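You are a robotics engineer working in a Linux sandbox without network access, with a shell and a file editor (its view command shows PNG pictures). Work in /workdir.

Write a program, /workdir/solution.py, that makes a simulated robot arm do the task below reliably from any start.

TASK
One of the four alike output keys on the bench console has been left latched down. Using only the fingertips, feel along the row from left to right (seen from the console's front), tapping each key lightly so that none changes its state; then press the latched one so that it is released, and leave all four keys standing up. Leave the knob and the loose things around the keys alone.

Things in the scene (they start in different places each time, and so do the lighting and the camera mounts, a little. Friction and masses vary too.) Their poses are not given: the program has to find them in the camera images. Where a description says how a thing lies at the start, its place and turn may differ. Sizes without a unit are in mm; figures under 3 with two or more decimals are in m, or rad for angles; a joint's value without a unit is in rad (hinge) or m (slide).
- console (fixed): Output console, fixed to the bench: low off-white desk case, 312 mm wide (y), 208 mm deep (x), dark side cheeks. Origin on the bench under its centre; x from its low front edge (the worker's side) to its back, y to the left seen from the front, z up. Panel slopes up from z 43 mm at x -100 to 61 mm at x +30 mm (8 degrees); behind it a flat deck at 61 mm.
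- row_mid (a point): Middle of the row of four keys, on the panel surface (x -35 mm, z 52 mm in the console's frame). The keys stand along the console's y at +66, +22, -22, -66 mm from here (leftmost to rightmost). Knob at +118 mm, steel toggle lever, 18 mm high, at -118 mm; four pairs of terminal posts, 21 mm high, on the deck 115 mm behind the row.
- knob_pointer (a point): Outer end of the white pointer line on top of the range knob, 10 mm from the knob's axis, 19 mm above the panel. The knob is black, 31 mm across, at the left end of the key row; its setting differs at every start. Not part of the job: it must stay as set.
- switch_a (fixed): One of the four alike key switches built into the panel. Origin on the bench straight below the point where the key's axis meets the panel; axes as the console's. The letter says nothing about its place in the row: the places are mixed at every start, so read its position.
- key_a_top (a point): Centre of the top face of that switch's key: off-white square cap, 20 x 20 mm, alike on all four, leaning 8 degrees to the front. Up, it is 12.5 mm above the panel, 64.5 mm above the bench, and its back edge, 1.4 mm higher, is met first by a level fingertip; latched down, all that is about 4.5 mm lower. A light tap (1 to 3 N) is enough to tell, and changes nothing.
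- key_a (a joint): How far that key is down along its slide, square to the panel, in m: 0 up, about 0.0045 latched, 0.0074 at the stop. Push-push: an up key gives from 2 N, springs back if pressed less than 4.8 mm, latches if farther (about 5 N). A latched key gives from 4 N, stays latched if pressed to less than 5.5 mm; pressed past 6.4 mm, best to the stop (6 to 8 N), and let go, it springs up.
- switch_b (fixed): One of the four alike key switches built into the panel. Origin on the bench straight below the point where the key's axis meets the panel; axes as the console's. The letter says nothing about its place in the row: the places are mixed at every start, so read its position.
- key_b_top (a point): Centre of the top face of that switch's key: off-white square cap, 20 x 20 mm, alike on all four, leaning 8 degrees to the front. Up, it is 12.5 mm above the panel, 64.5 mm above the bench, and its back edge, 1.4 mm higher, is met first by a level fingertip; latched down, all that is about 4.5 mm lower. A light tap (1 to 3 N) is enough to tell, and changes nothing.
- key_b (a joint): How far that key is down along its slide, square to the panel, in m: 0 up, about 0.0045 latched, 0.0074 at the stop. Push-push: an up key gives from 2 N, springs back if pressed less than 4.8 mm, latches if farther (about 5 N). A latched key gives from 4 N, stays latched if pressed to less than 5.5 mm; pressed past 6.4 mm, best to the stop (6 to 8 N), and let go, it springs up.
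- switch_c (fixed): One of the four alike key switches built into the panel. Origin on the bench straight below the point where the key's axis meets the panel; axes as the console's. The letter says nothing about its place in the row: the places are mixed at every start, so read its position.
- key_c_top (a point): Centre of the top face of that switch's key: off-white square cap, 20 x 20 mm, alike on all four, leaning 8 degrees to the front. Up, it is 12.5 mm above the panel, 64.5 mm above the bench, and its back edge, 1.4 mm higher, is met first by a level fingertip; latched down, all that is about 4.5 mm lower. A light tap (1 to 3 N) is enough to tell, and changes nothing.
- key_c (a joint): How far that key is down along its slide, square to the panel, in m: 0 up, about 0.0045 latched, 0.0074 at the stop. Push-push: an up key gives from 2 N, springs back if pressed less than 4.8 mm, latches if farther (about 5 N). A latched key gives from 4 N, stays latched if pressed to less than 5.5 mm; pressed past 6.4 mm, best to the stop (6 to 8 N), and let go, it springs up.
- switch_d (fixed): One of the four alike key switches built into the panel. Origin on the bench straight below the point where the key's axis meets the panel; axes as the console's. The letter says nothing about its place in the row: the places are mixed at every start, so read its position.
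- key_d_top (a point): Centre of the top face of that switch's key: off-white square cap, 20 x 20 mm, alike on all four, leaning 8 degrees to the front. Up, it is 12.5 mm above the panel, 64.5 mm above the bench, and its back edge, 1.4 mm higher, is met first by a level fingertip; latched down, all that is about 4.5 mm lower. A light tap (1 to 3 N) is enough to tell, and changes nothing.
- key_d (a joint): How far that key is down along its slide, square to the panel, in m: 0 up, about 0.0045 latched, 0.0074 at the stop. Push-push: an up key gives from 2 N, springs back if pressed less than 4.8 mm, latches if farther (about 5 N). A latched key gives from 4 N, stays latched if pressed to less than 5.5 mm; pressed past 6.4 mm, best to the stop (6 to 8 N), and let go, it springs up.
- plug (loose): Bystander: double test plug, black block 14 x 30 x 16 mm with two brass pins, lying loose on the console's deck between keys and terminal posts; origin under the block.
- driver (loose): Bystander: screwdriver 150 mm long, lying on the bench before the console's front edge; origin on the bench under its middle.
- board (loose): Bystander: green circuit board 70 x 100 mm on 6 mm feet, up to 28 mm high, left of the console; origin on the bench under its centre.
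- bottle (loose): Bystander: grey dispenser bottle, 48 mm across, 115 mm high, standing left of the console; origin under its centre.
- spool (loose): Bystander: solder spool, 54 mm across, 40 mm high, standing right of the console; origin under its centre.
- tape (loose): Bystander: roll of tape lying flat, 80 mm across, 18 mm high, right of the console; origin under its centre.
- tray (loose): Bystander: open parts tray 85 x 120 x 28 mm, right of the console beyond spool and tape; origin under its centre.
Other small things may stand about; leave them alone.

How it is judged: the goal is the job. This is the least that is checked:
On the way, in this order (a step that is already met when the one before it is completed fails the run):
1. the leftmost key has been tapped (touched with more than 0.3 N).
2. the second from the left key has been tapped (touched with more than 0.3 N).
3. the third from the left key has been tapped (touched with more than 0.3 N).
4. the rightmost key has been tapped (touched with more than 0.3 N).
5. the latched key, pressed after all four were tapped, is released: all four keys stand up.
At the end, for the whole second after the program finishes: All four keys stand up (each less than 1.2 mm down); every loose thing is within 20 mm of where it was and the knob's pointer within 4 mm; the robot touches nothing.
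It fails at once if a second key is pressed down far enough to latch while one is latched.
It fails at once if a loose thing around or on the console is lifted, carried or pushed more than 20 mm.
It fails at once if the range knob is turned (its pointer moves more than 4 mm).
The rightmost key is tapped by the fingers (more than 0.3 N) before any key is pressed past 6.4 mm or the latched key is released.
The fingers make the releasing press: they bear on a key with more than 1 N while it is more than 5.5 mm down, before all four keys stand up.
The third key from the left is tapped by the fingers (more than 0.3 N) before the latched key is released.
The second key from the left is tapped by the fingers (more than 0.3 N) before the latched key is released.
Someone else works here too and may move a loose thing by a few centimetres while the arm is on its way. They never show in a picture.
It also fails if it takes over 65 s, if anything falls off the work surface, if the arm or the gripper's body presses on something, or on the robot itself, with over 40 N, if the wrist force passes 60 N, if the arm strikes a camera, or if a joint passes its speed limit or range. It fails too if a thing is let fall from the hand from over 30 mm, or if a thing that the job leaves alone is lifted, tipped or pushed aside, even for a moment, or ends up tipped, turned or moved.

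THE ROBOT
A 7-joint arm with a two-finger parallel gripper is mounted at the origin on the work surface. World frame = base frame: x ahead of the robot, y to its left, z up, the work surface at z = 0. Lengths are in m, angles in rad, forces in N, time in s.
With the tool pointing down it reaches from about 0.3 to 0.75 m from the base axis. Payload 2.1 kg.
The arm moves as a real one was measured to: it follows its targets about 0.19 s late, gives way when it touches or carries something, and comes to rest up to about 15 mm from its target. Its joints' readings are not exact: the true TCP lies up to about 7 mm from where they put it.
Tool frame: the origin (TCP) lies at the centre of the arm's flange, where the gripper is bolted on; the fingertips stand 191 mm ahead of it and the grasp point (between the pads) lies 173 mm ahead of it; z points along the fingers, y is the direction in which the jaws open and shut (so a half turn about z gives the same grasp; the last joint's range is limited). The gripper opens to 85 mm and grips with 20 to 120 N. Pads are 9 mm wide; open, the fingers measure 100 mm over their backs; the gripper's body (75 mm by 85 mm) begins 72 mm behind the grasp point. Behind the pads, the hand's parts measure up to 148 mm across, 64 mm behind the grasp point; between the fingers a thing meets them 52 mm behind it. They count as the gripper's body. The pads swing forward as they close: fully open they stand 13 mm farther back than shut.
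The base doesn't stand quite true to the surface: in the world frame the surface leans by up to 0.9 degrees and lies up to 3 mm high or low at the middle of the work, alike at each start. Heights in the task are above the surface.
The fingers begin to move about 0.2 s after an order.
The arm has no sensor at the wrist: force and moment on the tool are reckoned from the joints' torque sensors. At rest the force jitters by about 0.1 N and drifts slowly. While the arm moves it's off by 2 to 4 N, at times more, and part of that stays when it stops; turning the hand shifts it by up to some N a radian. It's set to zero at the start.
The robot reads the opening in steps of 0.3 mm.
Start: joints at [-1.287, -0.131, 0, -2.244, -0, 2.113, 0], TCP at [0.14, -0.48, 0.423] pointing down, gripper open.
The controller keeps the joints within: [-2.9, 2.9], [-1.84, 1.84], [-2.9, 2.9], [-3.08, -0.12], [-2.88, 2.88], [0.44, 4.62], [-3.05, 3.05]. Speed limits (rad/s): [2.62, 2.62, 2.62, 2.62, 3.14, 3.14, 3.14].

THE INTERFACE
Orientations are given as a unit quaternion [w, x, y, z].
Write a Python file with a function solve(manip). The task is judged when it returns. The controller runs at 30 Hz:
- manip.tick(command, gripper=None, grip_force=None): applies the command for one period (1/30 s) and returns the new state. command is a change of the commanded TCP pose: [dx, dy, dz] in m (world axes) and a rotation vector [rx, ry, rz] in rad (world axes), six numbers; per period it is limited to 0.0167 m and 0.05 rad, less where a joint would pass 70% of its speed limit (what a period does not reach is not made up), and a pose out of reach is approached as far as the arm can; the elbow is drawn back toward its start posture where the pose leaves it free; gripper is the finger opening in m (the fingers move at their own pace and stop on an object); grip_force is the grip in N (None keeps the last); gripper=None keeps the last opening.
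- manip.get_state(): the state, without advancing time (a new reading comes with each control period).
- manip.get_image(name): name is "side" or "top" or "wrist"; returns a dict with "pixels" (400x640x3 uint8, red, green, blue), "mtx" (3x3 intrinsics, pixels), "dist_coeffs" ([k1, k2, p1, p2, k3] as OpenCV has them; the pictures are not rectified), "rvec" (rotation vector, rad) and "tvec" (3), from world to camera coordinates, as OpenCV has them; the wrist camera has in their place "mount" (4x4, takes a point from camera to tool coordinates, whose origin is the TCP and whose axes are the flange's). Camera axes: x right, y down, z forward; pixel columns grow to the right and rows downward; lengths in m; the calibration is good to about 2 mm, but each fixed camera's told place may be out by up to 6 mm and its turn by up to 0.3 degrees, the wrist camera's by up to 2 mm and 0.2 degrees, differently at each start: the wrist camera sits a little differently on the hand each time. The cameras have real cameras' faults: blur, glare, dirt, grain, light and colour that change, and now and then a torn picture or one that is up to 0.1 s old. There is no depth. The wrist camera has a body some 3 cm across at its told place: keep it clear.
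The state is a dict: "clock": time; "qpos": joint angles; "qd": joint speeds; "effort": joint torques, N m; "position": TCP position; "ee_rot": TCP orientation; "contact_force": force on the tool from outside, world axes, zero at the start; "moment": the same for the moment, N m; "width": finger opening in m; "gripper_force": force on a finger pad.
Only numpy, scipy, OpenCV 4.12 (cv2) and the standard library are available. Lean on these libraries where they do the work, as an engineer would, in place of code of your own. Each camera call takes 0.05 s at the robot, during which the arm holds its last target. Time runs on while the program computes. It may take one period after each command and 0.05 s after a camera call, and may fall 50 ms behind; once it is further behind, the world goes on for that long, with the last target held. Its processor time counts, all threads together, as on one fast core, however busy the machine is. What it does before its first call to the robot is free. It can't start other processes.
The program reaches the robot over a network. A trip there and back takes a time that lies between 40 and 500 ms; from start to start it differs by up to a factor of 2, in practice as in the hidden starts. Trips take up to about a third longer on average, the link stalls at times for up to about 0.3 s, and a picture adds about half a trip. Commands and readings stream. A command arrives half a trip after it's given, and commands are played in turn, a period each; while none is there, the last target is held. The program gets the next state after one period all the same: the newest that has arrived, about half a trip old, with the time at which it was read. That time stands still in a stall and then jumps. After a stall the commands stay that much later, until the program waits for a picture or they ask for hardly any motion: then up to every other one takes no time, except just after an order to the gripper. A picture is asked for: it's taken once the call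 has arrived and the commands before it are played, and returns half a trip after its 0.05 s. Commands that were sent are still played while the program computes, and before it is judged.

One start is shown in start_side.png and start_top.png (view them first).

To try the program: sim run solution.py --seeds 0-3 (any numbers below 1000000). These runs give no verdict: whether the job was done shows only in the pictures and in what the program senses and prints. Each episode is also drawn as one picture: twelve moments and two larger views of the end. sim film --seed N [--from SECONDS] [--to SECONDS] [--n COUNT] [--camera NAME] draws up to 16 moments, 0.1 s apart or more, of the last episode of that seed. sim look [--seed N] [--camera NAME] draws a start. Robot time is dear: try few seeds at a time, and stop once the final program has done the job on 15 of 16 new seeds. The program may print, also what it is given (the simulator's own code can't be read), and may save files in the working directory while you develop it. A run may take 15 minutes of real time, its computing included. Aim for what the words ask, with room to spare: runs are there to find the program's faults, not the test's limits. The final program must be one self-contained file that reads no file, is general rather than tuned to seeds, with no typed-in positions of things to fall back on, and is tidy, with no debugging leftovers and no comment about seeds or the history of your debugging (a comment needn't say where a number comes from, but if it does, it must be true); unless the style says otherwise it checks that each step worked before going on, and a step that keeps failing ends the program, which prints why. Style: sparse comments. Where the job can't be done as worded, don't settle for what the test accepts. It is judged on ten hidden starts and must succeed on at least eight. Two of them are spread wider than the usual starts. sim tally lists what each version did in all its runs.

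View /workdir/start_side.png

View /workdir/start_top.png

```bash
cd /workdir; ls -la; sim --help; sim run --help; sim look --help; nproc; python3 -c "import matplotlib; print('mpl')"
```

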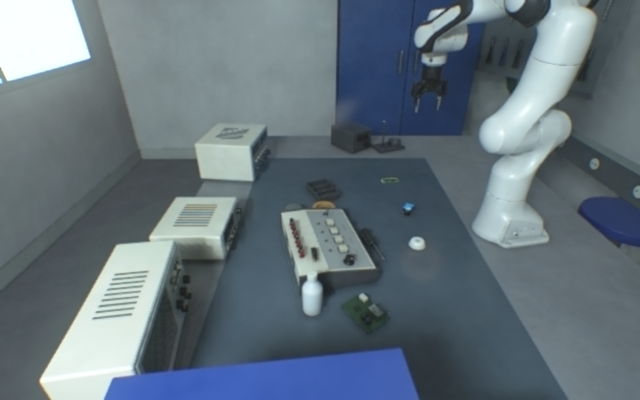

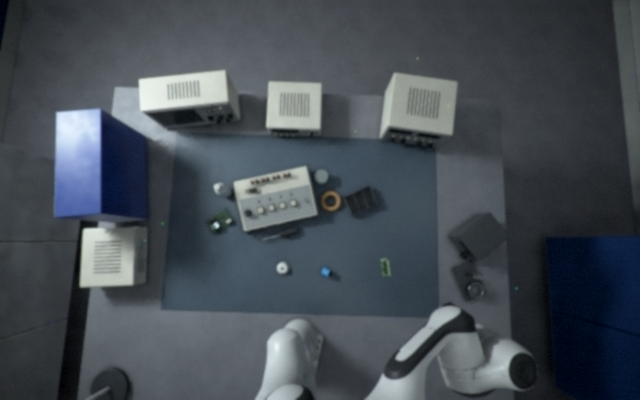

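```text
total 568
drwxr-xr-x  3 agent agent   4096 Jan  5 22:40 .
drwxr-xr-x 23 root  root    4096 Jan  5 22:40 ..
drwxr-xr-x  2 agent agent   4096 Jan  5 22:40 pics
-rw-r--r--  1 agent agent 258724 Jan  1  1970 start_side.png
-rw-r--r--  1 agent agent 303829 Jan  1  1970 start_top.png
usage: sim [-h] {run,look,film,tally} ...

positional arguments:
  {run,look,film,tally}

options:
  -h, --help            show this help message and exit
usage: sim run [-h] [--seeds SEEDS] [--film] program

positional arguments:
  program

options:
  -h, --help     show this help message and exit
  --seeds SEEDS
  --film
usage: sim look [-h] [--seed SEED] [--camera CAMERA]

options:
  -h, --help       show this help message and exit
  --seed SEED
  --camera CAMERA
4
Traceback (most recent call last):
  File "<string>", line 1, in <module>
    import matplotlib; print('mpl')
    ^^^^^^^^^^^^^^^^^
ModuleNotFoundError: No module named 'matplotlib'
```

```bash
cd /workdir; mkdir -p d; cat > p0.py <<'E'
import numpy as np, cv2, pickle, time
def solve(manip):
    np.set_printoptions(precision=4,suppress=True)
    s=manip.get_state(); print(s)
    out={}
    for n in ("top","side","wrist"):
        im=manip.get_image(n); out[n]=im
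        print(n,{k:v for k,v in im.items() if k!='pixels'}, manip.get_state()['clock'])
    out['s']=s
    pickle.dump(out,open('d/p0_%d.pkl'%int(time.time()*1000),'wb'))
E
sim run p0.py --seeds 0; ls d pics; for i in 1 2 3 4 5 6; do sim look --seed $i --camera top; done; sim look --camera wrist
```

```text
seed 0: ran (2.21 s)
  peaks (forces smoothed over 0.04 s; joint_speed as a share of its limit): {'wrist_N': 0.09, 'joint_speed': 0.0}
  printed:
    {'clock': 0.0, 'qpos': array([-1.287 , -0.1318,  0.0008, -2.243 , -0.    ,  2.1128,  0.    ]), 'qd': array([-0.0008, -0.0001, -0.0003,  0.0002,  0.0003,  0.0016,  0.0004]), 'effort': array([ -0.0155, -26.1992,  -0.0721,  22.8924,   0.6758,   2.3177,
             0.0383]), 'position': array([ 0.1404, -0.48  ,  0.4234]), 'ee_rot': array([ 0.0005,  0.8002, -0.5997,  0.0006]), 'contact_force': array([0., 0., 0.]), 'moment': array([-0.0017, -0.0011, -0.0025]), 'gripper_force': 0.0, 'width': 0.08534599999999999}
    top {'mtx': array([[291.0222,   0.    , 317.7222],
           [  0.    , 291.0222, 204.2333],
           [  0.    ,   0.    ,   1.    ]]), 'dist_coeffs': array([0., 0., 0., 0., 0.]), 'rvec': array([ 2.1448, -2.1594,  0.1613]), 'tvec': array([-0.0632,  0.5561,  1.1329])} 0.2
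    side {'mtx': array([[363.3556,   0.    , 319.5   ],
           [  0.    , 363.3556, 199.5   ],
           [  0.    ,   0.    ,   1.    ]]), 'dist_coeffs': array([-0.05,  0.06,  0.  ,  0.  ,  0.  ]), 'rvec': array([-0.0174,  2.7027, -1.5667]), 'tvec': array([0.5516, 0.1012, 1.1279])} 0.5083
    wrist {'mtx': array([[360.3333,   0.    , 320.3333],
           [  0.    , 360.1667, 199.8333],
           [  0.    ,   0.    ,   1.    ]]), 'dist_coeffs': array([-0.028 ,  0.0185,  0.    ,  0.    ,  0.    ]), 'mount': array([[-0.0001,  0.967 ,  0.2548, -0.0731],
           [-1.    , -0.0003,  0.0008, -0.014 ],
           [ 0.0009, -0.2548,  0.967 ,  0.0203],
           [ 0.    ,  0.    ,  0.    ,  1.    ]])} 0.8167
1 run
d:
p0_1799214393441.pkl

pics:
picture: /workdir/pics/look_1.png
picture: /workdir/pics/look_2.png
picture: /workdir/pics/look_3.png
picture: /workdir/pics/look_4.png
picture: /workdir/pics/look_5.png
picture: /workdir/pics/look_6.png
picture: /workdir/pics/look_7.png
```

```bash
cd /workdir; ls pics d; python3 -c "
import cv2,numpy as np
ims=[cv2.imread('pics/look_%d.png'%i) for i in range(1,7)]
print(ims[0].shape)
ims=[cv2.resize(i[100:320,160:480],None,fx=2,fy=2,interpolation=cv2.INTER_CUBIC) for i in ims]
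cv2.imwrite('d/m.png',np.vstack([np.hstack(ims[i:i+2]) for i in (0,2,4)]))"
```

View /workdir/d/m.png

View /workdir/pics/look_7.png

```text
d:
p0_1799214393441.pkl

pics:
look_1.png
look_2.png
look_3.png
look_4.png
look_5.png
look_6.png
look_7.png
(400, 640, 3)
```

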